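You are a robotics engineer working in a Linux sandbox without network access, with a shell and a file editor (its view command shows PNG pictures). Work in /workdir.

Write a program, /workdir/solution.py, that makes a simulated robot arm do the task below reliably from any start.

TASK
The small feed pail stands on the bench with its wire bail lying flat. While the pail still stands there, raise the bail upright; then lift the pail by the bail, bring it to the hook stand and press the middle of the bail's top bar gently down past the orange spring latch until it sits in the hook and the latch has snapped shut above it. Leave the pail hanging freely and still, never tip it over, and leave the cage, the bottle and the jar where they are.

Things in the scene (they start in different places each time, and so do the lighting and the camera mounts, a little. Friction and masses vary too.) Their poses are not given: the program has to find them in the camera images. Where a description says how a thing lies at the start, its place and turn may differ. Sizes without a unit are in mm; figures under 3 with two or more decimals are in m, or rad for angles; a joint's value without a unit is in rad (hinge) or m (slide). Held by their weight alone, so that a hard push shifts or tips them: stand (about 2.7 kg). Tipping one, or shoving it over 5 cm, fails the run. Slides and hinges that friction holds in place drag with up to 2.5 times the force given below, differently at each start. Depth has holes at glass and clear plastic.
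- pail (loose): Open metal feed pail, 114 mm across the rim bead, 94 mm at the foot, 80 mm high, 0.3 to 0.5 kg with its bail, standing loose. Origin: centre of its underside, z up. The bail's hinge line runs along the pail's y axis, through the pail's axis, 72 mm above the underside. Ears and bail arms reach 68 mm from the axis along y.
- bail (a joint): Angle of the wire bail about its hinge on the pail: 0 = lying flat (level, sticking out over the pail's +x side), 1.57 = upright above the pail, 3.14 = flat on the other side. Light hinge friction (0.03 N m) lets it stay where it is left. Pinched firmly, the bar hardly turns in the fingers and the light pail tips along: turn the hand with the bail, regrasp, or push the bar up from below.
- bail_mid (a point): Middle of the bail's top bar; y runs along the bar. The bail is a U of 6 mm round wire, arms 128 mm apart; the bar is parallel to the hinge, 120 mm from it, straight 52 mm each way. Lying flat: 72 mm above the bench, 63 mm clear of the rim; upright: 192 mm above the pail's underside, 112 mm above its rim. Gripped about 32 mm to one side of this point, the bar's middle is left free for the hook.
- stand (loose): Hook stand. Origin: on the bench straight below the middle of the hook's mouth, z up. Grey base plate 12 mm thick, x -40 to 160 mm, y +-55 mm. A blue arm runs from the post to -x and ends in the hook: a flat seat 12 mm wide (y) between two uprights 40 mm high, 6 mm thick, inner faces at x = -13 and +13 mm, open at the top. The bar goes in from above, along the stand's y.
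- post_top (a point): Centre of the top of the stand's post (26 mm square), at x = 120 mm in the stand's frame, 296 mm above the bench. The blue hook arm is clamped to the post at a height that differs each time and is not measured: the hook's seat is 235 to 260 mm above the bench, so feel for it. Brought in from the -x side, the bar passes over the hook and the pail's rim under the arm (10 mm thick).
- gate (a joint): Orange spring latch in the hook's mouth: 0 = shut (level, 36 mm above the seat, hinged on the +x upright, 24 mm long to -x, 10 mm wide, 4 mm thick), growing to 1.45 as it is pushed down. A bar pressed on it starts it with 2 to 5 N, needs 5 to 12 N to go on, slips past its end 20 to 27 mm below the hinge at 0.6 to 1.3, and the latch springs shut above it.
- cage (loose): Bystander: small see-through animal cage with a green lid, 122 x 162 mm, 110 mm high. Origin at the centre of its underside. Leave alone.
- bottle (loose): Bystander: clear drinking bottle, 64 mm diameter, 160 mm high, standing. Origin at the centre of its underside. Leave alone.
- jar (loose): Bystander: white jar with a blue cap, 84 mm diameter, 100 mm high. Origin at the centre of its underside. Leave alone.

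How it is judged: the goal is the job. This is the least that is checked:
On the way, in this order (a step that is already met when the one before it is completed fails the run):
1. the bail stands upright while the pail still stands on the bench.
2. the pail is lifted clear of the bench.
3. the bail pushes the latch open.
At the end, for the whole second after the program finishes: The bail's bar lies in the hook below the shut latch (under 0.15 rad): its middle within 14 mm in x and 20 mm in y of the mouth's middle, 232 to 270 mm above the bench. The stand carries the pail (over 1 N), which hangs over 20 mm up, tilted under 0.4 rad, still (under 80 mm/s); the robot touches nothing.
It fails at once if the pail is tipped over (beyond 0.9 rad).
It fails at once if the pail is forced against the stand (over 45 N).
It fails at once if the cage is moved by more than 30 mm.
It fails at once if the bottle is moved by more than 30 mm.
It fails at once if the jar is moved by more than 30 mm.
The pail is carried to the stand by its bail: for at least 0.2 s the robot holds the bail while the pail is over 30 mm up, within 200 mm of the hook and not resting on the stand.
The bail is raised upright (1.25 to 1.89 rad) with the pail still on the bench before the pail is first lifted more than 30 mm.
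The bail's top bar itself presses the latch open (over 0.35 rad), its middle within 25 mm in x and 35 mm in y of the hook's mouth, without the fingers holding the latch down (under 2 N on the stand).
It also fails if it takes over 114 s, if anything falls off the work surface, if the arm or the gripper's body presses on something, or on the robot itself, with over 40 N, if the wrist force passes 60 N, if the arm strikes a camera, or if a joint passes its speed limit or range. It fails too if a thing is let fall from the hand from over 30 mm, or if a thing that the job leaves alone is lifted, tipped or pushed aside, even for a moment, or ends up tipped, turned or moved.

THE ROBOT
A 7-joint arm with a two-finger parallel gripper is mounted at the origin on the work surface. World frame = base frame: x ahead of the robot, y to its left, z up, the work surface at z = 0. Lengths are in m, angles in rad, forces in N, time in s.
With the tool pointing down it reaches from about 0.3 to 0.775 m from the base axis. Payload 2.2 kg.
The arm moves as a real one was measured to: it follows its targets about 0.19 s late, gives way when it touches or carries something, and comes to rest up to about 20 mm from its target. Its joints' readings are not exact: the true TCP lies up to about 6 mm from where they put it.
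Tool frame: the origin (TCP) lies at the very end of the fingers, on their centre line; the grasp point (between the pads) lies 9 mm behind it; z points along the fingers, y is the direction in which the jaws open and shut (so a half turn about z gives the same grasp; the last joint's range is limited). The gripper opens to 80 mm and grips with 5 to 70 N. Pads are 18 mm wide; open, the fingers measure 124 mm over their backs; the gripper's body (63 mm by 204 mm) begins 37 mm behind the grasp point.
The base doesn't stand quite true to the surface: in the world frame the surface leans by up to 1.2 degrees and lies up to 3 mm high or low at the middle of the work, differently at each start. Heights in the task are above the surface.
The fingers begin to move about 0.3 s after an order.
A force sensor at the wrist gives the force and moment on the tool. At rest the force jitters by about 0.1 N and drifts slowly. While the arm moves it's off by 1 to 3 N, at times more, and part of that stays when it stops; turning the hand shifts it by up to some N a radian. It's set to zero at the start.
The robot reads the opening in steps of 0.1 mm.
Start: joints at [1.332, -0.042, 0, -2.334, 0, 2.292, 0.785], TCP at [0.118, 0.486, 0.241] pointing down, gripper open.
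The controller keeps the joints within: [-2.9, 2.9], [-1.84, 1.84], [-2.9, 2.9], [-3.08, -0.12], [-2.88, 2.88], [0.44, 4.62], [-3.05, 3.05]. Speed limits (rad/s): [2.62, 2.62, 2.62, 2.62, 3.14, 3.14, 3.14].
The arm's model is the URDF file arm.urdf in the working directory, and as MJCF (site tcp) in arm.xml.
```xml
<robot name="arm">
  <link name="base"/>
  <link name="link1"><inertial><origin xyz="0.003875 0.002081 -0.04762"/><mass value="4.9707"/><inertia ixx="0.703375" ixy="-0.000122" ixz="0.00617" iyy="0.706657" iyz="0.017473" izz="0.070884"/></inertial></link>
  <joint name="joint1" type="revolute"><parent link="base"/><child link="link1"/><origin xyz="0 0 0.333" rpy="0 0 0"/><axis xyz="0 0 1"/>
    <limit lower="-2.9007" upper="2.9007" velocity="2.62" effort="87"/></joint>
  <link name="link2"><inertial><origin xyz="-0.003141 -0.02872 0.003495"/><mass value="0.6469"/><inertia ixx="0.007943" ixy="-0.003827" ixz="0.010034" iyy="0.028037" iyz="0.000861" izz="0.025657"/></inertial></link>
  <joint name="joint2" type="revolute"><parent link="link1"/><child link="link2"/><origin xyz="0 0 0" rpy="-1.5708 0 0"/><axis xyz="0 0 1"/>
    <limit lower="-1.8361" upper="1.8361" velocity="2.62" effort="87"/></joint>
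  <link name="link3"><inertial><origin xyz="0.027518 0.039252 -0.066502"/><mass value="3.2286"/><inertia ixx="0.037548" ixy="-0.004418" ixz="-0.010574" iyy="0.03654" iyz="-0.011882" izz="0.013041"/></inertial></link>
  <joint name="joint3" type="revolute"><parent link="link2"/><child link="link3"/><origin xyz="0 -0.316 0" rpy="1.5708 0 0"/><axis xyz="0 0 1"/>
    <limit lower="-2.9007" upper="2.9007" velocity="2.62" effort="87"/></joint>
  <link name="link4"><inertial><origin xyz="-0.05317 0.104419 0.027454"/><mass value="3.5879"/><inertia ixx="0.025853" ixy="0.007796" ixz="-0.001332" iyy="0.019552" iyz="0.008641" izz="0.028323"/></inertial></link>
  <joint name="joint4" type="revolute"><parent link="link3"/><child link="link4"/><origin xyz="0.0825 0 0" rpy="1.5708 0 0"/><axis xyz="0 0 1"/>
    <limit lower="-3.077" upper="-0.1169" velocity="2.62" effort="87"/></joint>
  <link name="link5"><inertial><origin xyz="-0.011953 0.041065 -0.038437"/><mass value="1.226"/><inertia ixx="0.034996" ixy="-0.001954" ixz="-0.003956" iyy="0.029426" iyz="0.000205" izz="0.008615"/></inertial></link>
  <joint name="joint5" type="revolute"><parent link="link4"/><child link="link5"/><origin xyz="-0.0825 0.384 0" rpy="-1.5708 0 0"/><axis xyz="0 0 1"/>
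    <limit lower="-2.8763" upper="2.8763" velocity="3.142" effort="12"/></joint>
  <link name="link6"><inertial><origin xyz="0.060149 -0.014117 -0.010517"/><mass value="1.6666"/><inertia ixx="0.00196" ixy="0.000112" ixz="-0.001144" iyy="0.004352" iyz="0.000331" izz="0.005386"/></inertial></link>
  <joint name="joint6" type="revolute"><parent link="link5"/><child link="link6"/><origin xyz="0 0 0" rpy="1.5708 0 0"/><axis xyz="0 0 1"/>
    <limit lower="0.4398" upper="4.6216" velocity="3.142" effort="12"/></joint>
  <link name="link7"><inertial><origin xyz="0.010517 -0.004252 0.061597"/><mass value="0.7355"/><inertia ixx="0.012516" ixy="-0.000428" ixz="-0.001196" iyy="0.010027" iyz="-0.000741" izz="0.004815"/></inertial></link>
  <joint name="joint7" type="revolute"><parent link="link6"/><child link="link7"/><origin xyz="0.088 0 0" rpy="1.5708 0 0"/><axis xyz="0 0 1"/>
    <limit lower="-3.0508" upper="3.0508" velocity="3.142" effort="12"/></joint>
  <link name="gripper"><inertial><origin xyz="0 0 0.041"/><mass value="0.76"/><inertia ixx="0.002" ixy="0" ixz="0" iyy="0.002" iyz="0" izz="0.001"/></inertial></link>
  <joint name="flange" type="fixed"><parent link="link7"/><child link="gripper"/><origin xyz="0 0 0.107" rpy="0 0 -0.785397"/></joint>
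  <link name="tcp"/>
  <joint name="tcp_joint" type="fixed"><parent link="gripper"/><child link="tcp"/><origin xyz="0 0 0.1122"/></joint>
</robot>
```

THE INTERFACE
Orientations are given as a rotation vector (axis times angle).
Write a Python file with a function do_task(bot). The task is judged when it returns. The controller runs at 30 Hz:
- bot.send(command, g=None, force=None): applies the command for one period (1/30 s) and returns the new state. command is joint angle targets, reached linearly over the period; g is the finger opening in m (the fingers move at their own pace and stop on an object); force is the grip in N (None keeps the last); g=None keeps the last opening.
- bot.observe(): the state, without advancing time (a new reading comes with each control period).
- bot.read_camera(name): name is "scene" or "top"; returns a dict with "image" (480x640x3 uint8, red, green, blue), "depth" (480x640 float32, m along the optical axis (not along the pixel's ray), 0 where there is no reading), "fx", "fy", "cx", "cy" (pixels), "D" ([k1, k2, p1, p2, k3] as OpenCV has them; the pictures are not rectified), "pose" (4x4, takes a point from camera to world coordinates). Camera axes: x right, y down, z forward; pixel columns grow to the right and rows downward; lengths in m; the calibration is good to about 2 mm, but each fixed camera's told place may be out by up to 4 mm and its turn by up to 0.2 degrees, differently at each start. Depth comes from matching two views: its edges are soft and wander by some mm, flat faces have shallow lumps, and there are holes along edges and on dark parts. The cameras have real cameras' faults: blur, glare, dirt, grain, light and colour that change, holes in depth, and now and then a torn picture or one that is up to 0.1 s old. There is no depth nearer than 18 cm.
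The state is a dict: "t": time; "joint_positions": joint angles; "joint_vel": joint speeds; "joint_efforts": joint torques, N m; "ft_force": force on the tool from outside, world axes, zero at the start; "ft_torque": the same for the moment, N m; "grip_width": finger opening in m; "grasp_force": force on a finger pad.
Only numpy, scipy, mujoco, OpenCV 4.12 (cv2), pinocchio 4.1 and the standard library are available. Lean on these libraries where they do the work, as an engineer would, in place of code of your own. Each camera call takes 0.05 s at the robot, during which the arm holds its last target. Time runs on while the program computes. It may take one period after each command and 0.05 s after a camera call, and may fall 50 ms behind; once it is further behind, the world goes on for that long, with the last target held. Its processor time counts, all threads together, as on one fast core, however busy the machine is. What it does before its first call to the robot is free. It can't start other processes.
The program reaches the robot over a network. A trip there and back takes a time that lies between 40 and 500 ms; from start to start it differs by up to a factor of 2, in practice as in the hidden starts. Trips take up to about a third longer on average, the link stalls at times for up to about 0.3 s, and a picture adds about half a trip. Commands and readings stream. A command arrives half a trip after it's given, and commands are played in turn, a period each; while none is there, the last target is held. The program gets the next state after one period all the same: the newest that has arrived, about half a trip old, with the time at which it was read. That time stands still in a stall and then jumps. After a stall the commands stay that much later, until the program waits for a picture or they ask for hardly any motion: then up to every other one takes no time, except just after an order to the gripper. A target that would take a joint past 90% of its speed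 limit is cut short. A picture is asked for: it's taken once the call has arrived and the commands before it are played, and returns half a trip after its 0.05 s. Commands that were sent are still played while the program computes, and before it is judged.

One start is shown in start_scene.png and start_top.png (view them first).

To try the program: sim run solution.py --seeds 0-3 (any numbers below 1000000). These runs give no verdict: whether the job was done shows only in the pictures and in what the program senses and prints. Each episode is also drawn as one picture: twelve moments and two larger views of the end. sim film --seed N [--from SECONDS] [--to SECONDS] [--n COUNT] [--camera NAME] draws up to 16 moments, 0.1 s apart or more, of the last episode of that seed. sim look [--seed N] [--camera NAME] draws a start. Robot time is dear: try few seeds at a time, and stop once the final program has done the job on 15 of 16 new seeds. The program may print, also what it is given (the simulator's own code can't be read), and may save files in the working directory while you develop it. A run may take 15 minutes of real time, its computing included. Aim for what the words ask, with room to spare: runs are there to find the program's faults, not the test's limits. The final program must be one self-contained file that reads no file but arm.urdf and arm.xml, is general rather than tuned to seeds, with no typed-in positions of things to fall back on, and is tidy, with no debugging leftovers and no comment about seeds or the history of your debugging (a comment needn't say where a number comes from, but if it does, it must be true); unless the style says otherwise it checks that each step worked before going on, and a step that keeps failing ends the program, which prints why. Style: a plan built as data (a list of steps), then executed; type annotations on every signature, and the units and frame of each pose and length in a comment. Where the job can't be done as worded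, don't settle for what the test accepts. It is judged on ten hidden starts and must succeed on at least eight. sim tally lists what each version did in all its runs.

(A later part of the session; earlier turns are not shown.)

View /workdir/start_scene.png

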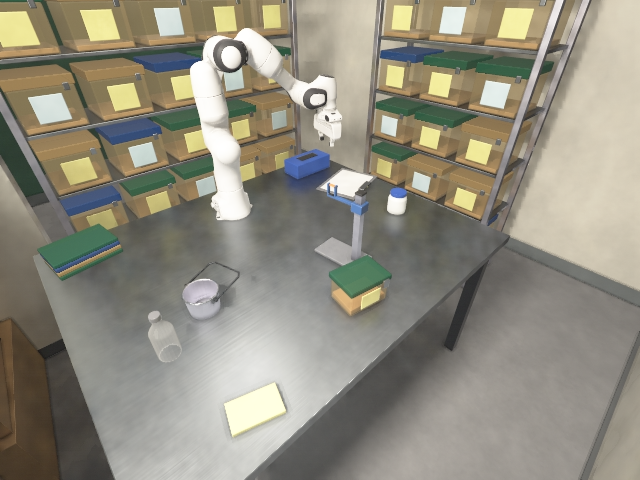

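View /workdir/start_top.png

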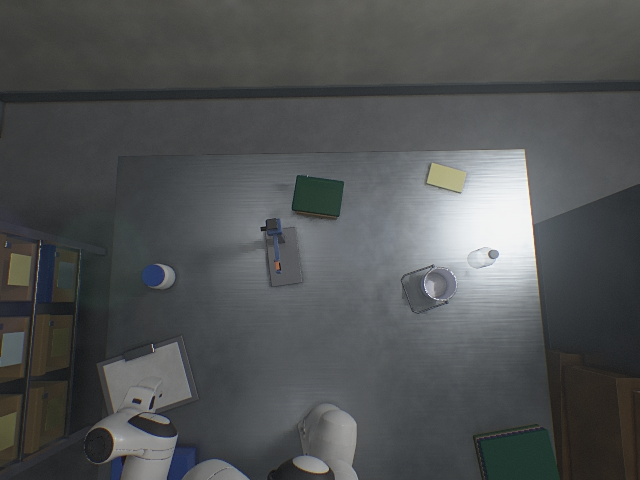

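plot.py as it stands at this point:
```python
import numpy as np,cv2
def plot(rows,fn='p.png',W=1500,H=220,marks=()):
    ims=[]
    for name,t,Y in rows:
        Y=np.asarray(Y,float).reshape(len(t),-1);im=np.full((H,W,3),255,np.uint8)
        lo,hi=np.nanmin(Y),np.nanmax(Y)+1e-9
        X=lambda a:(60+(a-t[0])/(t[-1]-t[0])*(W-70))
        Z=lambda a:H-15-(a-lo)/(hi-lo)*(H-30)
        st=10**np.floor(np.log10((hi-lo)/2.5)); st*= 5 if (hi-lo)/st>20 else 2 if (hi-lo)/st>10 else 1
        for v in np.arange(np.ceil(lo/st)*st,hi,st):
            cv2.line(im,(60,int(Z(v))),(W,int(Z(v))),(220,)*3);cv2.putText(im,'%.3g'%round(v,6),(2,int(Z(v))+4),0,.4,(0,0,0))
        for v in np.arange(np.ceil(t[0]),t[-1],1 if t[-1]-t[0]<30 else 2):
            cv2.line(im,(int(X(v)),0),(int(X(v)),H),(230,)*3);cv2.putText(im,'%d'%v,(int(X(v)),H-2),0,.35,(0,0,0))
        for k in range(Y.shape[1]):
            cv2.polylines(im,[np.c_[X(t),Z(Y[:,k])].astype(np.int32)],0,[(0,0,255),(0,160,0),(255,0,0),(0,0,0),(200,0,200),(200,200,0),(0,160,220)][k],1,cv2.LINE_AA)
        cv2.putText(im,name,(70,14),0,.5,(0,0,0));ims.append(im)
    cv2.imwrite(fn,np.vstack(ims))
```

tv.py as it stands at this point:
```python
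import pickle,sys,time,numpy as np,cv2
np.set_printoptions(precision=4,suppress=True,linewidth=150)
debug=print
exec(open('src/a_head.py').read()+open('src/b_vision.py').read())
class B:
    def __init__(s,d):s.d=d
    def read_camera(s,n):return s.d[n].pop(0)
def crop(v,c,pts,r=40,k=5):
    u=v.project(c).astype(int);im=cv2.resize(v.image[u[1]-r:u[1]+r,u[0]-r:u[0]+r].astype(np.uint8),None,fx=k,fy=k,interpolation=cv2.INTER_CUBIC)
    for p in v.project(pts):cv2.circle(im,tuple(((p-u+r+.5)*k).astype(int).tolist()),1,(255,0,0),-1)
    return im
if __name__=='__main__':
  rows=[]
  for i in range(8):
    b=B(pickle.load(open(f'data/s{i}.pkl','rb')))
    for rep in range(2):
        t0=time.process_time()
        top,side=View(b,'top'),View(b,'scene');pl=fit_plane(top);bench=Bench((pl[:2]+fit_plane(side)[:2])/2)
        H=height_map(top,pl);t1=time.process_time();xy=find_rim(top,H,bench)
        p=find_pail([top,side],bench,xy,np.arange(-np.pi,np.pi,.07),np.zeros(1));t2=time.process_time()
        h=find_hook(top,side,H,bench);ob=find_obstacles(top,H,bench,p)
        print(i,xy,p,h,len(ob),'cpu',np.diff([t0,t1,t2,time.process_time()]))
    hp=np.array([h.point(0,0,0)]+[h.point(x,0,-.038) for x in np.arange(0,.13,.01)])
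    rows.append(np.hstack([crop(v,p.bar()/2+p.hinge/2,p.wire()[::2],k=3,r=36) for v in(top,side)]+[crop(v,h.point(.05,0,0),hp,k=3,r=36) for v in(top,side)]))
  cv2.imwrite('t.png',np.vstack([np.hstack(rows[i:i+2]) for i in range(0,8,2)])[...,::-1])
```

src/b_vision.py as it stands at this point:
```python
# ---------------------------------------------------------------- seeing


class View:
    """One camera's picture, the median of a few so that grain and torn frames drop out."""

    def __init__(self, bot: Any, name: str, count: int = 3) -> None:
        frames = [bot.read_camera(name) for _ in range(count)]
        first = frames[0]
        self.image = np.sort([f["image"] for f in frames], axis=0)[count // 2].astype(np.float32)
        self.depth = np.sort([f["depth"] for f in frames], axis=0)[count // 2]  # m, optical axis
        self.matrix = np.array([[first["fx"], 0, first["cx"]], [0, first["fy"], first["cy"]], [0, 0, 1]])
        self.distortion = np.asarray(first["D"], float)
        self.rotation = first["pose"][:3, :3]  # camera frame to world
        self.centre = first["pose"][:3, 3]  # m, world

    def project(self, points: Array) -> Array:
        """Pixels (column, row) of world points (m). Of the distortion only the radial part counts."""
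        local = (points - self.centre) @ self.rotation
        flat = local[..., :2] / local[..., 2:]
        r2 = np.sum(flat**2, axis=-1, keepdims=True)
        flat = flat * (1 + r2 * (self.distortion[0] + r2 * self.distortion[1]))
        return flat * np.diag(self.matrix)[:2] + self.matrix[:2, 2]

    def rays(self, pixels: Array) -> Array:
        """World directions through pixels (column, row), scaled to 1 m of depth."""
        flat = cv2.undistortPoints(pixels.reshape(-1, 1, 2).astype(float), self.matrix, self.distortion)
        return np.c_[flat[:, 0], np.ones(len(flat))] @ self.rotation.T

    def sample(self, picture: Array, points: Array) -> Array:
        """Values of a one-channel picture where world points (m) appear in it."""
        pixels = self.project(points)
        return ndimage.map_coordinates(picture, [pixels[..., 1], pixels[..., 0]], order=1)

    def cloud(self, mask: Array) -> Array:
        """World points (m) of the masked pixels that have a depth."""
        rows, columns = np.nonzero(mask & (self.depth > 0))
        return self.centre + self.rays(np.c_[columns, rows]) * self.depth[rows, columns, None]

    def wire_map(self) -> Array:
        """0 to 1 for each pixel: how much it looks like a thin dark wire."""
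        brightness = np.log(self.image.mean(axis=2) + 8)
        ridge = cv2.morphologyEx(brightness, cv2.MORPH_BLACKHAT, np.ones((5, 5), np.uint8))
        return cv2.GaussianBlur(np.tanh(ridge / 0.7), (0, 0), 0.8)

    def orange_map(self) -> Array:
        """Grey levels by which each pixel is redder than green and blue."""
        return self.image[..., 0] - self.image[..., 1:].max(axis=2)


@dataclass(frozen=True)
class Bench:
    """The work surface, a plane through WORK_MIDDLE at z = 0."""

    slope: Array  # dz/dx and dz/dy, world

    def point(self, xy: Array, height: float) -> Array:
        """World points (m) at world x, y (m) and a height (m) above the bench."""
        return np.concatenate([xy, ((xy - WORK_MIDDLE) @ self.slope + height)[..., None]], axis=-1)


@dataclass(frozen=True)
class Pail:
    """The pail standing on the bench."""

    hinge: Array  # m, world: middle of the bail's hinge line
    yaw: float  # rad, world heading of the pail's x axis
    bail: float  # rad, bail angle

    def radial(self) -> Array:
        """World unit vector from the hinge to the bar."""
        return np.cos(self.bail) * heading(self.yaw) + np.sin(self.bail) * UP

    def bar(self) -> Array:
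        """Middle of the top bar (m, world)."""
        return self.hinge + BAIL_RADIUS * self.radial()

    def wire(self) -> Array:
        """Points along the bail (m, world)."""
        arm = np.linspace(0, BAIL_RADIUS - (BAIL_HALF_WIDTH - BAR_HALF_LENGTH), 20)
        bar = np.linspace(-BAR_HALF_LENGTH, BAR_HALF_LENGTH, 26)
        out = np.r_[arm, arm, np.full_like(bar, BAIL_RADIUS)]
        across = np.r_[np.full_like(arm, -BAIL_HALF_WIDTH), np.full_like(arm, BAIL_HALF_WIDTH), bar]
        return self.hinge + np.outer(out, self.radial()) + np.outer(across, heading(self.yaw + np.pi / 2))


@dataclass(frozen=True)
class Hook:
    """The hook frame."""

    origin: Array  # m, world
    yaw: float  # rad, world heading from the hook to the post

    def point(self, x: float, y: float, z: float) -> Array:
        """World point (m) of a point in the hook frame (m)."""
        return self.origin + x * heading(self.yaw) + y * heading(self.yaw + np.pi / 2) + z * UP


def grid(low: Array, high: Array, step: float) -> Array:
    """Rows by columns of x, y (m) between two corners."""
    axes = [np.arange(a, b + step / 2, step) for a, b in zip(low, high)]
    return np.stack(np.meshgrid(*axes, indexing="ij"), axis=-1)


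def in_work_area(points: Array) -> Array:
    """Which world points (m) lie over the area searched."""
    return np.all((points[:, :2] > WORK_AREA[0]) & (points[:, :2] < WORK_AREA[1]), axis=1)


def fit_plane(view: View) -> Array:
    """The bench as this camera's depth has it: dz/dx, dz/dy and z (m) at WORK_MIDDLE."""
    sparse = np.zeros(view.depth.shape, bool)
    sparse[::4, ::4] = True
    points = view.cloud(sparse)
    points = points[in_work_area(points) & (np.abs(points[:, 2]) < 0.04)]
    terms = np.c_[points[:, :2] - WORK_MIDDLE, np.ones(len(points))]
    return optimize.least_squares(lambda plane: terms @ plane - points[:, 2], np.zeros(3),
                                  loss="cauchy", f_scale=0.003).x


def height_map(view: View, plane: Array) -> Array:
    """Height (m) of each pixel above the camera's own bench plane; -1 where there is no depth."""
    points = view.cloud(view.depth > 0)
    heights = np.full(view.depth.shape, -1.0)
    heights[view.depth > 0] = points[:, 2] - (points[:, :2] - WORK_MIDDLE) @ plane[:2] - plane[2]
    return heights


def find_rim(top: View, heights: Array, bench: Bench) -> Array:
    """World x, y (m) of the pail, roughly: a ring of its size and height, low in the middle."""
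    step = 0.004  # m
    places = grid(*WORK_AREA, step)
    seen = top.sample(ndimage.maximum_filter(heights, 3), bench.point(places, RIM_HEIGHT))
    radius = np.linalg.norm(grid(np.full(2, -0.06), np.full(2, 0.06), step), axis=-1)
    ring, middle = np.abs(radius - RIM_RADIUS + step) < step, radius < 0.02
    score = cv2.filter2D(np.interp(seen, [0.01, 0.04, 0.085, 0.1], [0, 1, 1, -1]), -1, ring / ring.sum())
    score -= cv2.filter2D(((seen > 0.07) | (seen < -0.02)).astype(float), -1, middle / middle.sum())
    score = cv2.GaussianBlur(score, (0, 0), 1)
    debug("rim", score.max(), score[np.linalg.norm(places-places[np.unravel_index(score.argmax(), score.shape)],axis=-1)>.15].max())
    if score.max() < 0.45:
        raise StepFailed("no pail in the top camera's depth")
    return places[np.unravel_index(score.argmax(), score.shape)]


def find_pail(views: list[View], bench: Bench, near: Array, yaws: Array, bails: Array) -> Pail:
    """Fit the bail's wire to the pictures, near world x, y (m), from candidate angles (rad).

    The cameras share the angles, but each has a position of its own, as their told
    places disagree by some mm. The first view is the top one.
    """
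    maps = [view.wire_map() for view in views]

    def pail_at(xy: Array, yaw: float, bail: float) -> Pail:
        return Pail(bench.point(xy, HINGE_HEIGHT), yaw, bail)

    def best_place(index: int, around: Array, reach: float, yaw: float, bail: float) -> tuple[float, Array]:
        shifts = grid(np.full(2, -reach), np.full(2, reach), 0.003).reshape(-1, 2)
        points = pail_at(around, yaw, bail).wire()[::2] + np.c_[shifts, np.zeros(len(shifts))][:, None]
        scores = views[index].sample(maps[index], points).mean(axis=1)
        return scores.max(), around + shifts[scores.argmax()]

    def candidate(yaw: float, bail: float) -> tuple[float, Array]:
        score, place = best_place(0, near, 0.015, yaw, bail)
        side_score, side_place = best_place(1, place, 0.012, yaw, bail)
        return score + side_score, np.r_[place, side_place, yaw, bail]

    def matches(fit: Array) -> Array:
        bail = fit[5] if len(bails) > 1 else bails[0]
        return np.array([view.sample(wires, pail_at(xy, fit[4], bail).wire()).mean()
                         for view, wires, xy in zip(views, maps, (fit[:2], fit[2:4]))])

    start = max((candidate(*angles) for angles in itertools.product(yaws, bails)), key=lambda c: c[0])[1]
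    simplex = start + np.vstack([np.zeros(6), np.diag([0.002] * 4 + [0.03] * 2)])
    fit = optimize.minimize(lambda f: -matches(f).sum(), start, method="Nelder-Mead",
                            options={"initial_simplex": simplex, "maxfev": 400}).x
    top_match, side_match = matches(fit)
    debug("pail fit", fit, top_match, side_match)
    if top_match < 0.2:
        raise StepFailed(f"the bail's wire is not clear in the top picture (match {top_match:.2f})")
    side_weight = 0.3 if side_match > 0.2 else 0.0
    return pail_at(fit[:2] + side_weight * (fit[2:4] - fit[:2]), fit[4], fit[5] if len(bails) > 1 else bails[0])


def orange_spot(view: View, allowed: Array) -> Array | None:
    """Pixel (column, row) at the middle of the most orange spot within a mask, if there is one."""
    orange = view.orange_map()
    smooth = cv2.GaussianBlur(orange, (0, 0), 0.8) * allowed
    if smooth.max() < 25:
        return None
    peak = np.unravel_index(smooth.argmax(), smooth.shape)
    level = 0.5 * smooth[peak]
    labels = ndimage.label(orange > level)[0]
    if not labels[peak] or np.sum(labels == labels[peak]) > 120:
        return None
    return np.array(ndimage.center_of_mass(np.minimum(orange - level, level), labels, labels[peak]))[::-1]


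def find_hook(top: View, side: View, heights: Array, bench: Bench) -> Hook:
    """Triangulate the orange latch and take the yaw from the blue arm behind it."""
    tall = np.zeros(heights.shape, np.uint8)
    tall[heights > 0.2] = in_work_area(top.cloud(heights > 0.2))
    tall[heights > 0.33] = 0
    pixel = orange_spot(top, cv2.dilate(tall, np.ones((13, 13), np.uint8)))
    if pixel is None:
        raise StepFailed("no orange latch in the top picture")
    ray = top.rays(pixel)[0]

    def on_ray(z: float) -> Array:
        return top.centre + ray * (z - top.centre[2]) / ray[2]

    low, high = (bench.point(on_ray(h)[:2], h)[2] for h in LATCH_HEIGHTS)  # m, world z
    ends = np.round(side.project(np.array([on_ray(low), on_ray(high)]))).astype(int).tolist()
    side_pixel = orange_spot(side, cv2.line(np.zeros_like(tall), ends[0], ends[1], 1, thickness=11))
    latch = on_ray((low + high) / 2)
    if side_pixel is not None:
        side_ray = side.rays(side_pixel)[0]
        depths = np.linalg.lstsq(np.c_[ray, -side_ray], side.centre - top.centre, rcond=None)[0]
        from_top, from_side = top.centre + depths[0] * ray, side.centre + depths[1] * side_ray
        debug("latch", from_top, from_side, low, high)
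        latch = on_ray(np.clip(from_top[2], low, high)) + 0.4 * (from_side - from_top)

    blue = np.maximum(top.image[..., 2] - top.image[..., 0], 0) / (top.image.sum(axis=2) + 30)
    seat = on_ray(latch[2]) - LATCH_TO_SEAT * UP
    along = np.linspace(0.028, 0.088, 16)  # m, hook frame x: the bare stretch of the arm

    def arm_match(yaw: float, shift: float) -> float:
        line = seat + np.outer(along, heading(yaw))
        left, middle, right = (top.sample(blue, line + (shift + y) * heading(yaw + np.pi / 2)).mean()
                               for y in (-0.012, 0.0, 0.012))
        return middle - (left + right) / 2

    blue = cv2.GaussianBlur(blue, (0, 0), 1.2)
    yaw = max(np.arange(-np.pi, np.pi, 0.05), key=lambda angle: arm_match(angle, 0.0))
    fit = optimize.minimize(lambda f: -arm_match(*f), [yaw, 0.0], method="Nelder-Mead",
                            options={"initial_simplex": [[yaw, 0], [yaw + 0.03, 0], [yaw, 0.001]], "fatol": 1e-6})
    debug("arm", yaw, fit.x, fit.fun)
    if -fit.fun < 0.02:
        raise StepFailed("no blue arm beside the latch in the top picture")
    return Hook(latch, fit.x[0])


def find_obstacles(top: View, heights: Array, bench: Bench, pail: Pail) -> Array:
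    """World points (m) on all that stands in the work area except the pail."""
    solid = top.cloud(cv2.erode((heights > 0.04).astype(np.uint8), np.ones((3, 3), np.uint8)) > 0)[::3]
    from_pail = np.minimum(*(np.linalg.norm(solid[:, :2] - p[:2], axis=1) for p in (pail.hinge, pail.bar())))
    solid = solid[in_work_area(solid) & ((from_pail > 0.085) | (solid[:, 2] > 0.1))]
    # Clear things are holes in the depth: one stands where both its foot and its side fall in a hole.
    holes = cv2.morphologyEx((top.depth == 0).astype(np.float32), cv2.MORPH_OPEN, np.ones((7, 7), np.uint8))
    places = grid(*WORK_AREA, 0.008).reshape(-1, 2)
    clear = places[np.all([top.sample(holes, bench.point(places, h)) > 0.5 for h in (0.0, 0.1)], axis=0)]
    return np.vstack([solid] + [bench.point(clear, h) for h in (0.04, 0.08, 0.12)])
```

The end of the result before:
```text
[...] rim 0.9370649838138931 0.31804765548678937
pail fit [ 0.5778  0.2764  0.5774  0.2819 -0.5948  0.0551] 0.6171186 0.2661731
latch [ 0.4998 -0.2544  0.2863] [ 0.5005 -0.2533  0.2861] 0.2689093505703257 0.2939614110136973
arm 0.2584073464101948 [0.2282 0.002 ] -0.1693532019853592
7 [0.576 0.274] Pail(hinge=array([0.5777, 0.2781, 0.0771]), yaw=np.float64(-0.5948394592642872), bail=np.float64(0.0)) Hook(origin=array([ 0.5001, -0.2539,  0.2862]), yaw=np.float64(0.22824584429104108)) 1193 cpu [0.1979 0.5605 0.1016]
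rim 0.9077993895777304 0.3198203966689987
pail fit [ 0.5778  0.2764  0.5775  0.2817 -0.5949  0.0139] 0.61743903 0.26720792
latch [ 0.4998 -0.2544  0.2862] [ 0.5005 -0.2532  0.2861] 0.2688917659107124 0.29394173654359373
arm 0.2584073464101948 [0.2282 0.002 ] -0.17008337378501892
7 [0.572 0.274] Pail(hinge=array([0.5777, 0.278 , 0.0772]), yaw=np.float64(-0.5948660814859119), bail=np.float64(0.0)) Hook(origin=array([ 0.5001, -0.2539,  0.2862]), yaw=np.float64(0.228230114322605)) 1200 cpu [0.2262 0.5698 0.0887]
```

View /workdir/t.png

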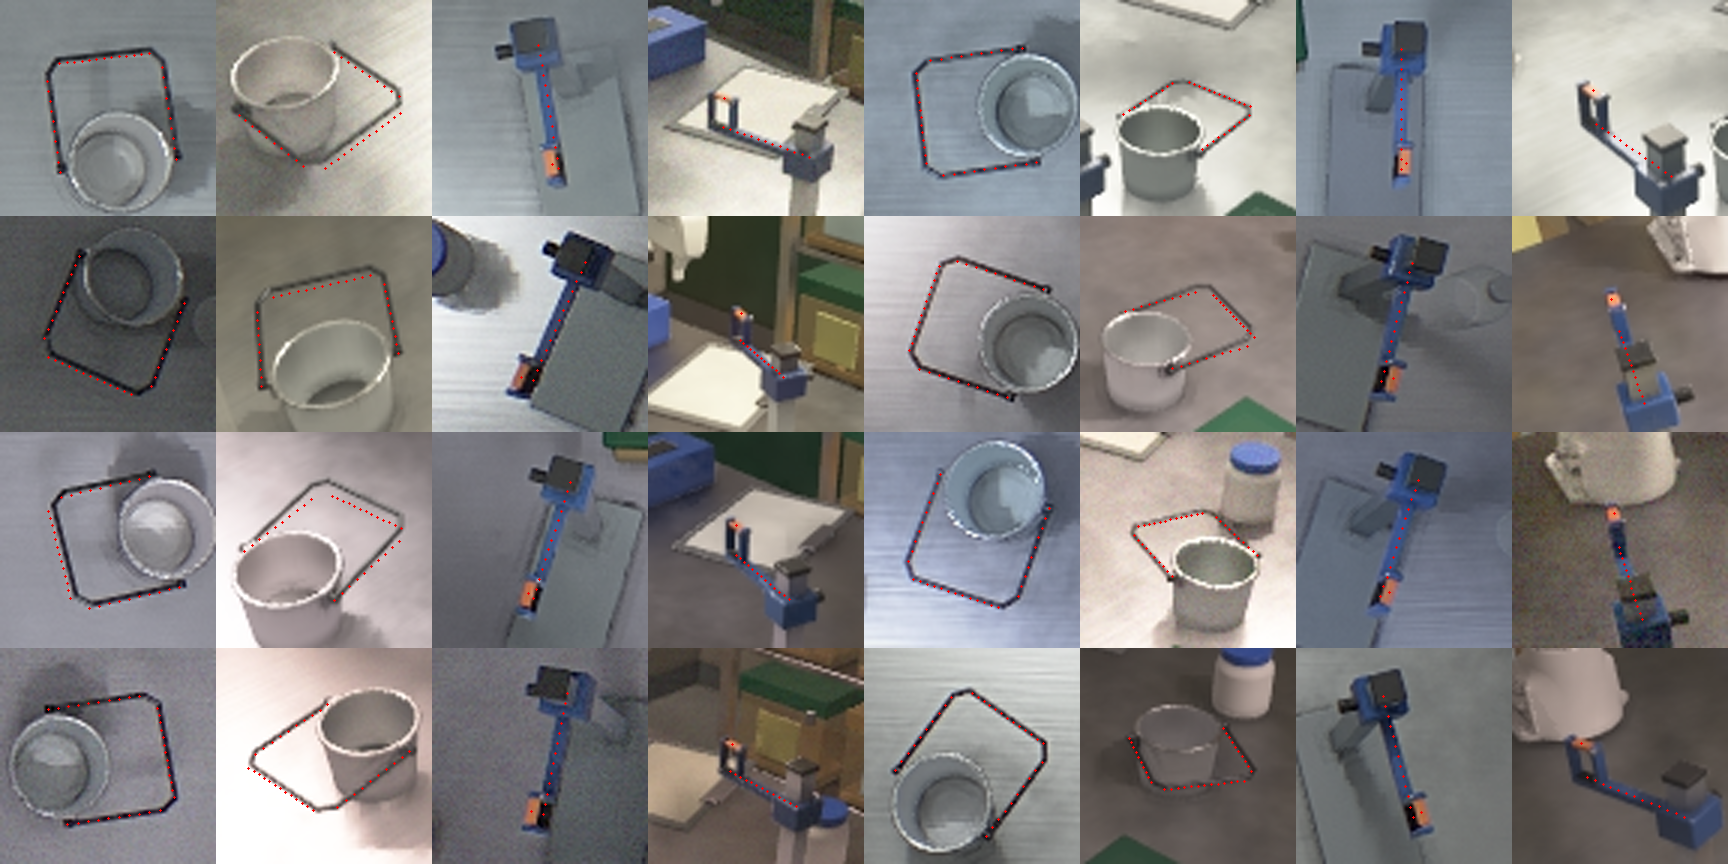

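```bash
cd /workdir; python - <<'E'
s=open('src/b_vision.py').read()
a=s.index('    def candidate(yaw');b=s.index('def orange_spot')
s=s[:a]+'''    def candidate(bail: float) -> tuple[float, Array]:
        score, place = best_place(0, near, 0.021, yaw, bail)
        side_score, side_place = best_place(1, place, 0.012, yaw, bail)
        return score + side_score, np.r_[place, side_place, yaw, bail]

    def matches(fit: Array) -> Array:
        return np.array([view.sample(wires, pail_at(xy, *fit[4:]).wire()).mean()
                         for view, wires, xy in zip(views, maps, (fit[:2], fit[2:4]))])

    yaw = max(yaws, key=lambda angle: best_place(0, near, 0.015, angle, np.median(bails))[0])
    start = max(map(candidate, bails), key=lambda scored: scored[0])[1]
    simplex = start + np.vstack([np.zeros(6), np.diag([0.002] * 4 + [0.03] * 2)])
    fit = optimize.minimize(lambda f: -matches(f).sum(), start, method="Nelder-Mead",
                            options={"initial_simplex": simplex, "maxfev": 400}).x
    top_match, side_match = matches(fit)
    debug("pail fit", fit, top_match, side_match)
    if top_match < 0.2:
        raise StepFailed(f"the bail's wire is not clear in the top picture (match {top_match:.2f})")
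    side_weight = 0.3 if side_match > 0.2 else 0.0
    return pail_at(fit[:2] + side_weight * (fit[2:4] - fit[:2]), *fit[4:])


'''+s[b:]
open('src/b_vision.py','w').write(s)
E
sed -i 's/np.zeros(1))/np.arange(-.04,.33,.04))/' tv.py; python tv.py | grep -E "pail fit|cpu" | sed 's/.*cpu/cpu/' | paste - -
cat > src/c_arm.py <<'E'
# ---------------------------------------------------------------- moving

PERIOD = 1 / 30  # s
JOINT_LIMITS = np.array([[-2.9, -1.84, -2.9, -3.08, -2.88, 0.44, -3.05],
                         [2.9, 1.84, 2.9, -0.12, 2.88, 4.62, 3.05]])  # rad
# The arm acts as springs and dampers, at the joints and at the tool, pulling against dry friction.
# The figures were fitted to logged joint angles and torques.
JOINT_STIFFNESS = np.array([41.0, 37.0, 56.0, 25.0, 36.0, 25.6, 14.5])  # N m/rad
TOOL_STIFFNESS = np.repeat([288.0, 7.0], 3)  # N/m, N m/rad
JOINT_DAMPING = np.array([4.2, 6.2, 5.7, 5.0, 2.9, 1.6, 1.2])  # N m s/rad
TOOL_DAMPING = np.repeat([21.6, 1.0], 3)  # N s/m, N m s/rad
JOINT_FRICTION = np.array([0.75, 0.75, 0.72, 0.9, 0.72, 0.8, 0.44])  # N m
GRIP_DEPTH = 0.010  # m, fingertips to where the bar lies between the pads


@dataclass(frozen=True)
class Pose:
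    """A pose of the hand; with both tilts zero the fingers point straight down."""

    point: Array  # m, world: the place between the pads where the bar lies
    yaw: float  # rad, world heading of the tool's x axis (along the bar); not wrapped
    pitch: float = 0.0  # rad, turn about the bar
    lean: float = 0.0  # rad, then about the jaws' direction; positive moves the wrist to the tool's -x

    def rotation(self) -> Array:
        """Tool frame to world."""
        return Rotation.from_euler("ZXY", [self.yaw, np.pi + self.pitch, self.lean]).as_matrix()

    def shifted(self, offset: Array) -> Pose:
        """The same pose moved by a world offset (m)."""
        return replace(self, point=self.point + offset)

    def backed_off(self, distance: float) -> Pose:
        """The same pose drawn back along the fingers by a distance (m)."""
        return self.shifted(-distance * self.rotation()[:, 2])

    def towards(self, goal: Pose, share: float) -> Pose:
        """The pose a share (0 to 1) of the way to the goal; long ways bend round the robot's base."""
        def polar(pose: Pose) -> Array:
            x, y, z = pose.point
            return np.array([np.hypot(x, y), np.arctan2(y, x), z, pose.yaw, pose.pitch, pose.lean])

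        radius, bearing, z, *angles = polar(self) + share * (polar(goal) - polar(self))
        return Pose(radius * heading(bearing) + z * UP, *angles)


class Kinematics:
    """Forward and inverse kinematics of the place between the pads."""

    def __init__(self) -> None:
        self.model = mujoco.MjModel.from_xml_path("arm.xml")
        self.data = mujoco.MjData(self.model)

    def forward(self, joints: Array) -> tuple[Array, Array, Array]:
        """World point (m), tool-to-world rotation and 6 x 7 Jacobian at joint angles (rad)."""
        self.data.qpos[:] = joints
        mujoco.mj_kinematics(self.model, self.data)
        mujoco.mj_comPos(self.model, self.data)
        rotation = self.data.site("tcp").xmat.reshape(3, 3).copy()
        point = self.data.site("tcp").xpos - GRIP_DEPTH * rotation[:, 2]
        jacobian = np.zeros((6, 7))
        mujoco.mj_jac(self.model, self.data, jacobian[:3], jacobian[3:], point, self.model.body("gripper").id)
        return point, rotation, jacobian

    def inverse(self, pose: Pose, joints: Array) -> Array | None:
        """Joint angles (rad) for a pose, starting from joints; None if it is out of reach.

        Joint 3 is left alone, which makes the solution unique and the elbow stay up.
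        """
        goal, joints, free = pose.rotation(), joints.copy(), [0, 1, 3, 4, 5, 6]
        for _ in range(30):
            point, rotation, jacobian = self.forward(joints)
            error = np.r_[pose.point - point, cv2.Rodrigues(goal @ rotation.T)[0].ravel()]
            if np.abs(error).max() < 2e-5:
                return joints
            jacobian = jacobian[:, free]
            step = jacobian.T @ np.linalg.solve(jacobian @ jacobian.T + 1e-5 * np.eye(6), error)
            joints[free] += step / max(1.0, np.abs(step).max() / 0.4)
        return None


class Arm:
    """Follows hand poses closely by leading the joint targets against friction and load."""

    def __init__(self, bot: Any, kinematics: Kinematics) -> None:
        self.bot, self.kinematics = bot, kinematics
        self.state = bot.observe()
        self.joints = np.array(self.state["joint_positions"])  # rad, where the joints should be
        point, rotation, _ = kinematics.forward(self.joints)
        yaw, pitch, lean = Rotation.from_matrix(rotation).as_euler("ZXY")
        self.pose = Pose(point, yaw, wrap(pitch - np.pi), lean)  # where the hand should be
        self.history = deque([self.joints] * 24, maxlen=24)  # the last 0.8 s of self.joints
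        self.forces = deque([np.zeros(3)] * 6, maxlen=6)  # N, world: the last wrist readings
        self.direction = np.zeros(7)  # -1 to 1: which way each joint is helped over its friction
        self.trim = np.zeros(7)  # N m, integral action
        self.effort = np.zeros(3)  # N, world: force the hand is to exert
        self.opening, self.grip_force = 0.08, 20.0  # m, N

    def position(self) -> Array:
        """Where the joint readings put the place between the pads (m, world)."""
        return self.kinematics.forward(self.state["joint_positions"])[0]

    def force(self) -> Array:
        """Force on the hand (N, world), smoothed."""
        return np.mean(self.forces, axis=0)

    def tick(self, pose: Pose, trimming: bool = True) -> None:
        """Command a pose for one period. Without trimming the arm stays soft against contact."""
        joints = self.kinematics.inverse(pose, self.joints)
        if joints is None:
            raise StepFailed(f"the hand cannot reach {np.round(pose.point, 3)}")
        speed = (joints - self.joints) / PERIOD
        self.pose, self.joints = pose, joints
        self.history.append(joints)
        jacobian = self.kinematics.forward(joints)[2]
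        stiffness = np.diag(JOINT_STIFFNESS) + jacobian.T * TOOL_STIFFNESS @ jacobian
        damping = np.diag(JOINT_DAMPING) + jacobian.T * TOOL_DAMPING @ jacobian

        # The reading answers to a command of unknown age, so it is compared with the nearest old one.
        errors = np.array(self.history)[:-6] - self.state["joint_positions"]
        error = errors[np.argmin(np.sum(errors @ stiffness * errors, axis=1))]
        self.direction = np.clip(self.direction + PERIOD * (1500 * speed + 1500 * error), -1, 1)
        if trimming:
            self.trim += PERIOD * 1.0 * np.clip(stiffness @ error, -0.6, 0.6)
        torque = 0.85 * JOINT_FRICTION * self.direction + 0.6 * damping @ speed + self.trim
        torque += jacobian[:3].T @ self.effort
        command = np.clip(joints + np.linalg.solve(stiffness, torque), *JOINT_LIMITS)
        self.state = self.bot.send(command, self.opening, self.grip_force)
        self.forces.append(self.state["ft_force"])
        debug_tick(self)

    def hold(self, duration: float, trimming: bool = True) -> None:
        """Keep the pose for a duration (s)."""
        for _ in range(round(duration / PERIOD)):
            self.tick(self.pose, trimming)

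    def follow(self, path: Callable[[float], Pose], duration: float, force_limit: float = 20.0) -> None:
        """Run smoothly along path(0 to 1) in a duration (s); stop if the force changes by the limit (N)."""
        before, count = self.force(), int(np.ceil(duration / PERIOD))
        for share in np.arange(1, count + 1) / count:
            self.tick(path(0.5 - 0.5 * np.cos(np.pi * share)))
            if np.linalg.norm(self.force() - before) > force_limit:
                self.pose = replace(self.pose, point=self.position())
                self.hold(0.5, trimming=False)
                raise StepFailed(f"the hand met something at {np.round(self.position(), 3)}")

    def move(self, goal: Pose, speed: float = 0.2, force_limit: float = 20.0) -> None:
        """Go to a pose at a mean speed (m/s); a radian of turn counts as 0.2 m."""
        start = self.pose
        turn = np.linalg.norm([goal.yaw - start.yaw, goal.pitch - start.pitch, goal.lean - start.lean])
        way = max(np.linalg.norm(goal.point - start.point), 0.2 * turn)
        self.follow(lambda share: start.towards(goal, share), 0.3 + way / speed, force_limit)

    def settle(self, tolerance: float = 0.0012, longest: float = 2.0) -> None:
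        """Wait until the hand is within a tolerance (m) of its pose, for at most the longest time (s)."""
        self.hold(0.4)
        for _ in range(round((longest - 0.4) / PERIOD)):
            if np.linalg.norm(self.position() - self.pose.point) < tolerance:
                return
            self.tick(self.pose)

    def set_jaws(self, opening: float, force: float) -> float:
        """Order an opening (m) with a grip force (N); wait for the jaws to stop and return their gap (m)."""
        self.opening, self.grip_force = opening, force
        start, gaps = self.state["t"], deque([self.state["grip_width"]], maxlen=13)
        while self.state["t"] < start + 3.0:
            self.tick(self.pose, trimming=False)
            gaps.append(self.state["grip_width"])
            arrived = abs(gaps[-1] - opening) < 0.002
            if arrived or (self.state["t"] > start + 1.0 and np.ptp(gaps) < 0.0003):
                break
        return gaps[-1]


E
cat > ta.py <<'E'
import numpy as np,sys,re
from plot import plot
np.set_printoptions(precision=3,suppress=True,linewidth=150)
LOG=[]
def debug_tick(a):LOG.append((a.pose.point,a.position(),a.trim.copy(),a.direction.copy(),a.joints-a.state['joint_positions']))
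src=open('src/a_head.py').read()+open('src/c_arm.py').read()
for a in sys.argv[1:]:
    x,y=a.split('=>');assert x in src;src=src.replace(x,y)
exec(src)
class Sim:
    def __init__(s,trip,fs,seed):
        r=np.random.default_rng(seed)
        s.m=mujoco.MjModel.from_xml_path('arm.xml');s.m.dof_frictionloss[:]=JOINT_FRICTION*fs*r.uniform(.9,1.1,7);s.m.opt.timestep=1/600;s.m.opt.gravity[:]=0;s.m.opt.noslip_iterations=3
        s.d=mujoco.MjData(s.m);s.d.qpos[:]=[1.332,-.042,0,-2.334,0,2.292,.785];s.bias=r.normal(size=7)*[.1,.5,.2,.4,.05,.05,.02]
        n=int(trip/2*30);s.c=deque([s.d.qpos.copy()]*(n+2));s.s=deque([s.observe()]*n);s.last=s.d.qpos.copy()
    def observe(s):return dict(t=s.d.time,joint_positions=s.d.qpos.copy(),ft_force=np.zeros(3),grip_width=.08)
    def send(s,q,g,f):
        s.c.append(q);c=s.c.popleft();J=np.zeros((6,7));mujoco.mj_forward(s.m,s.d);mujoco.mj_jacSite(s.m,s.d,J[:3],J[3:],0)
        K=np.diag(JOINT_STIFFNESS)+J.T*TOOL_STIFFNESS@J;D=np.diag(JOINT_DAMPING)+J.T*TOOL_DAMPING@J
        for i in range(20):
            s.d.qfrc_applied[:]=K@(s.last+(c-s.last)*(i+1)/20-s.d.qpos)-D@s.d.qvel+s.bias;mujoco.mj_step(s.m,s.d)
        s.last=c;s.s.append(s.observe());return s.s.popleft()
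rows=[]
for trip,fs,seed in[(.15,1,0),(.27,1.25,1),(.27,.8,2)]:
    LOG.clear();a=Arm(Sim(trip,fs,seed),Kinematics())
    a.move(a.pose.shifted(.17*UP));a.move(Pose(np.array([.6,-.2,.42]),.5),.25);a.move(Pose(np.array([.6,-.2,.13]),.5,.4));a.hold(1)
    a.move(a.pose.backed_off(-.05),.06);a.hold(2)
    p0=a.pose.point;v=heading(.5+np.pi/2)
    a.follow(lambda u:Pose(p0+.12*(v*(np.cos(u*.8)-1)+UP*np.sin(u*.8)),.5,.4-.8*u),2.5);a.hold(2)
    a.move(replace(a.pose,pitch=.4),.12);a.hold(2)
    for i in range(120):a.tick(a.pose.shifted(-UP*.01/30))
    a.hold(2)
    R=np.array([l[0] for l in LOG]);M=np.array([l[1] for l in LOG]);t=np.arange(len(R))/30
    best=min(range(4,20),key=lambda k:np.abs(M[k:]-R[:-k]).mean());e=(M[best:]-R[:-best])*1e3
    print(best/30,np.sqrt((e[270:]**2).sum(1).mean()))
    rows+=[('err',t[best:],np.clip(e,-8,8)),('trim',t,[l[2] for l in LOG])]
plot(rows)
E
python ta.py
```

View /workdir/p.png

```text
pail fit [ 0.5329 -0.2481  0.5209 -0.2442  0.1088  0.0268] 0.5643483 0.4457642	cpu [0.2118 0.4638 0.0756]
pail fit [ 0.5329 -0.2481  0.5208 -0.2441  0.1088  0.0262] 0.5639394 0.44931546	cpu [0.2032 0.5016 0.0852]
pail fit [0.5087 0.1218 0.5132 0.1125 1.6878 0.0437] 0.5263245 0.35728395	cpu [0.2232 0.475  0.0937]
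pail fit [0.5087 0.1218 0.5132 0.1125 1.6877 0.0437] 0.5263156 0.3555152	cpu [0.1993 0.4881 0.091 ]
pail fit [ 0.595  -0.3801  0.5914 -0.3786  2.7261  0.0795] 0.58403873 0.43012565	cpu [0.2155 0.4918 0.0867]
pail fit [ 0.595  -0.38    0.5915 -0.3785  2.7266  0.08  ] 0.5853099 0.42957473	cpu [0.2047 0.5004 0.0821]
pail fit [0.5603 0.0703 0.5631 0.0685 1.2724 0.1326] 0.5623935 0.32549608	cpu [0.2058 0.4866 0.1156]
pail fit [0.56   0.0704 0.5629 0.0688 1.268  0.1289] 0.5627356 0.32700005	cpu [0.2343 0.5358 0.113 ]
pail fit [ 0.5659 -0.26    0.5603 -0.2552  1.8057  0.146 ] 0.6137598 0.41100886	cpu [0.1934 0.5412 0.0918]
pail fit [ 0.5661 -0.2601  0.5603 -0.255   1.8076  0.1429] 0.6131431 0.4076157	cpu [0.2258 0.519  0.0935]
pail fit [0.6331 0.2589 0.6366 0.2542 2.8317 0.0658] 0.49437523 0.3671462	cpu [0.2391 0.5008 0.0943]
pail fit [0.6331 0.2589 0.6366 0.2541 2.8317 0.0659] 0.49344167 0.36282927	cpu [0.2184 0.543  0.0937]
pail fit [ 0.5193 -0.1904  0.5153 -0.1845 -1.41   -0.0065] 0.6178589 0.4371844	cpu [0.2101 0.5191 0.1006]
pail fit [ 0.5193 -0.1903  0.5153 -0.1845 -1.4101 -0.0066] 0.6187485 0.43919528	cpu [0.2338 0.5671 0.1037]
pail fit [ 0.5776  0.2764  0.579   0.2801 -0.5969  0.0194] 0.61750543 0.2675225	cpu [0.2155 0.5471 0.0989]
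pail fit [ 0.5775  0.2764  0.579   0.28   -0.5961  0.0176] 0.6177753 0.26867625	cpu [0.2205 0.5383 0.0932]
Traceback (most recent call last):
  File "/workdir/ta.py", line 26, in <module>
    a.move(a.pose.shifted(.17*UP));a.move(Pose(np.array([.6,-.2,.42]),.5),.25);a.move(Pose(np.array([.6,-.2,.13]),.5,.4));a.hold(1)
                                   ~~~~~~^^^^^^^^^^^^^^^^^^^^^^^^^^^^^^^^^^^^^
  File "<string>", line 207, in move
  File "<string>", line 196, in follow
  File "<string>", line 166, in tick
StepFailed: the hand cannot reach [0.6   0.041 0.42 ]
```

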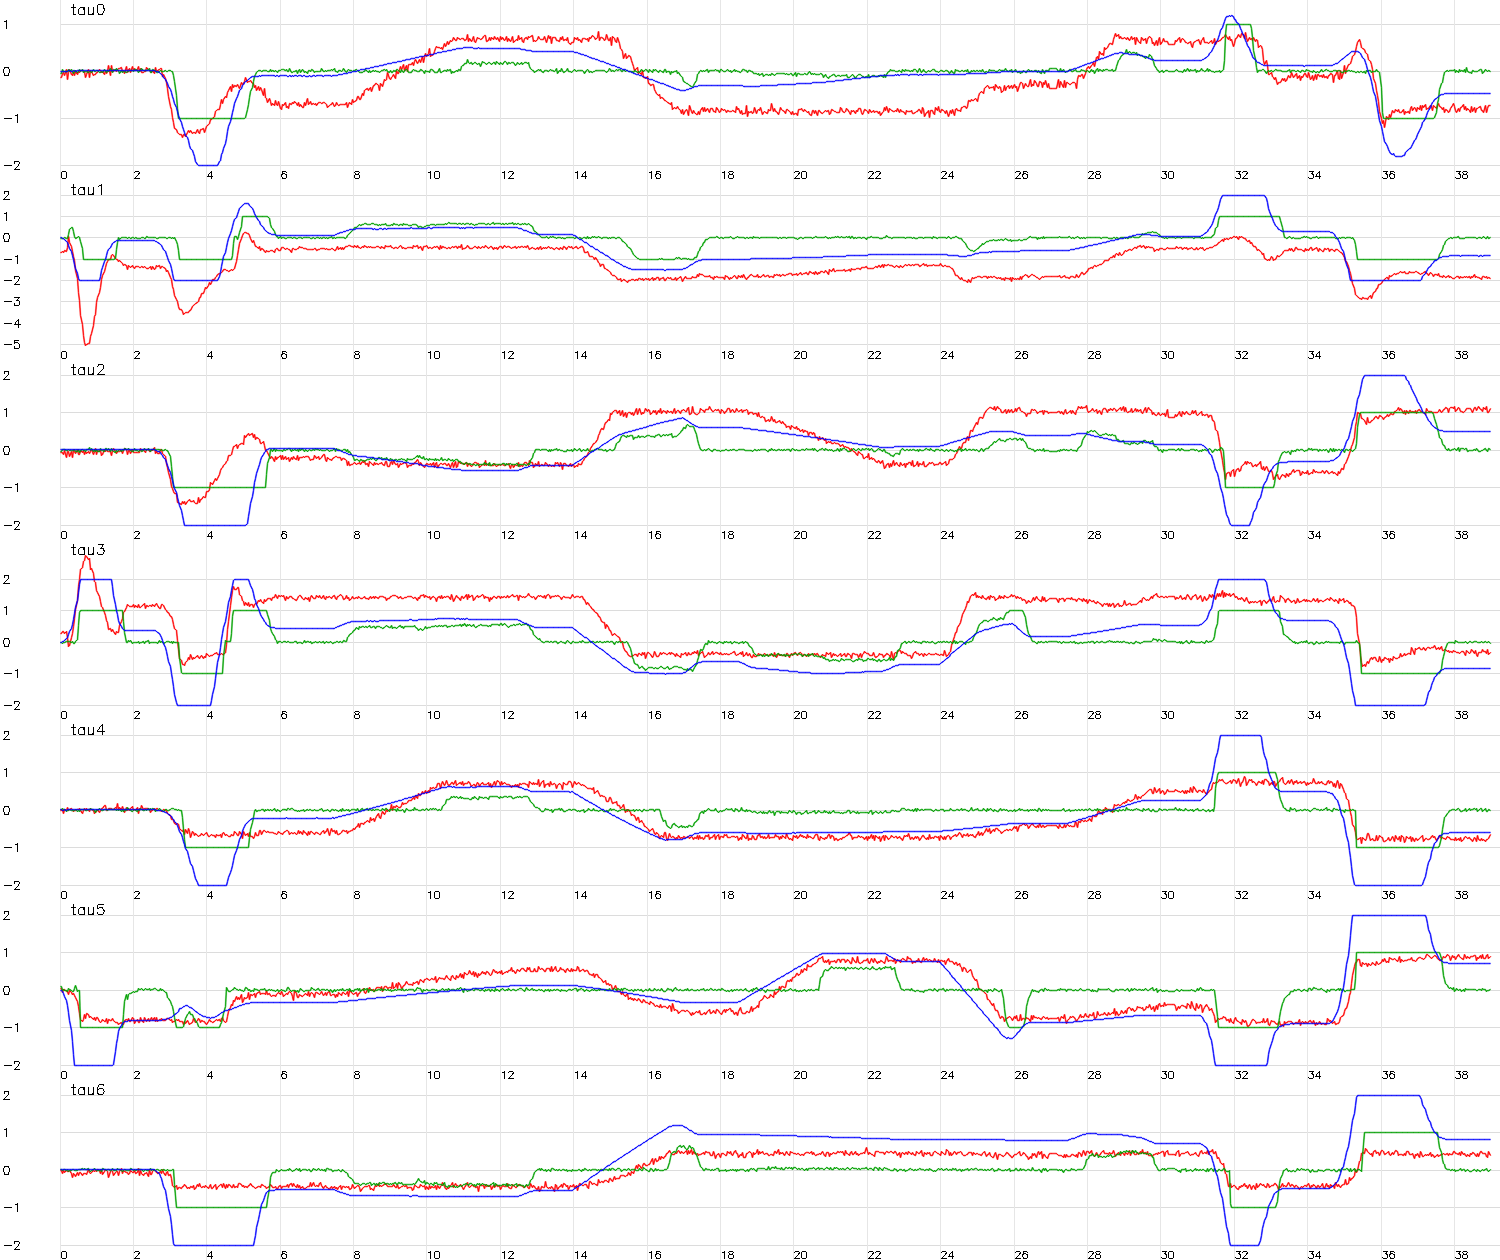

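```bash
cd /workdir; python - <<'E'
s=open('src/c_arm.py').read()
s=s.replace('''        yaw, pitch, lean = Rotation.from_matrix(rotation).as_euler("ZXY")
        self.pose = Pose(point, yaw, wrap(pitch - np.pi), lean)''','''        self.pose = Pose(point, *Rotation.from_matrix(rotation @ FINGERS_DOWN).as_euler("ZXY"))''')
s=s.replace('[self.yaw, np.pi + self.pitch, self.lean]).as_matrix()','[self.yaw, self.pitch, self.lean]).as_matrix() @ FINGERS_DOWN')
s=s.replace("positive moves the wrist to the tool's -x","positive moves the wrist towards the tool's +x").replace("# rad, turn about the bar","# rad, turn about the bar; positive moves the wrist towards the tool's +y")
s=s.replace('GRIP_DEPTH =','FINGERS_DOWN = np.diag([1.0, -1.0, -1.0])  # tool frame to world with no yaw and no tilt\nGRIP_DEPTH =',1)
open('src/c_arm.py','w').write(s)
E
python ta.py && echo ok
```

```text
0.23333333333333334 1.8536480259999042
0.36666666666666664 3.1285080728807224
0.36666666666666664 1.8818546455404703
ok
```

View /workdir/p.png

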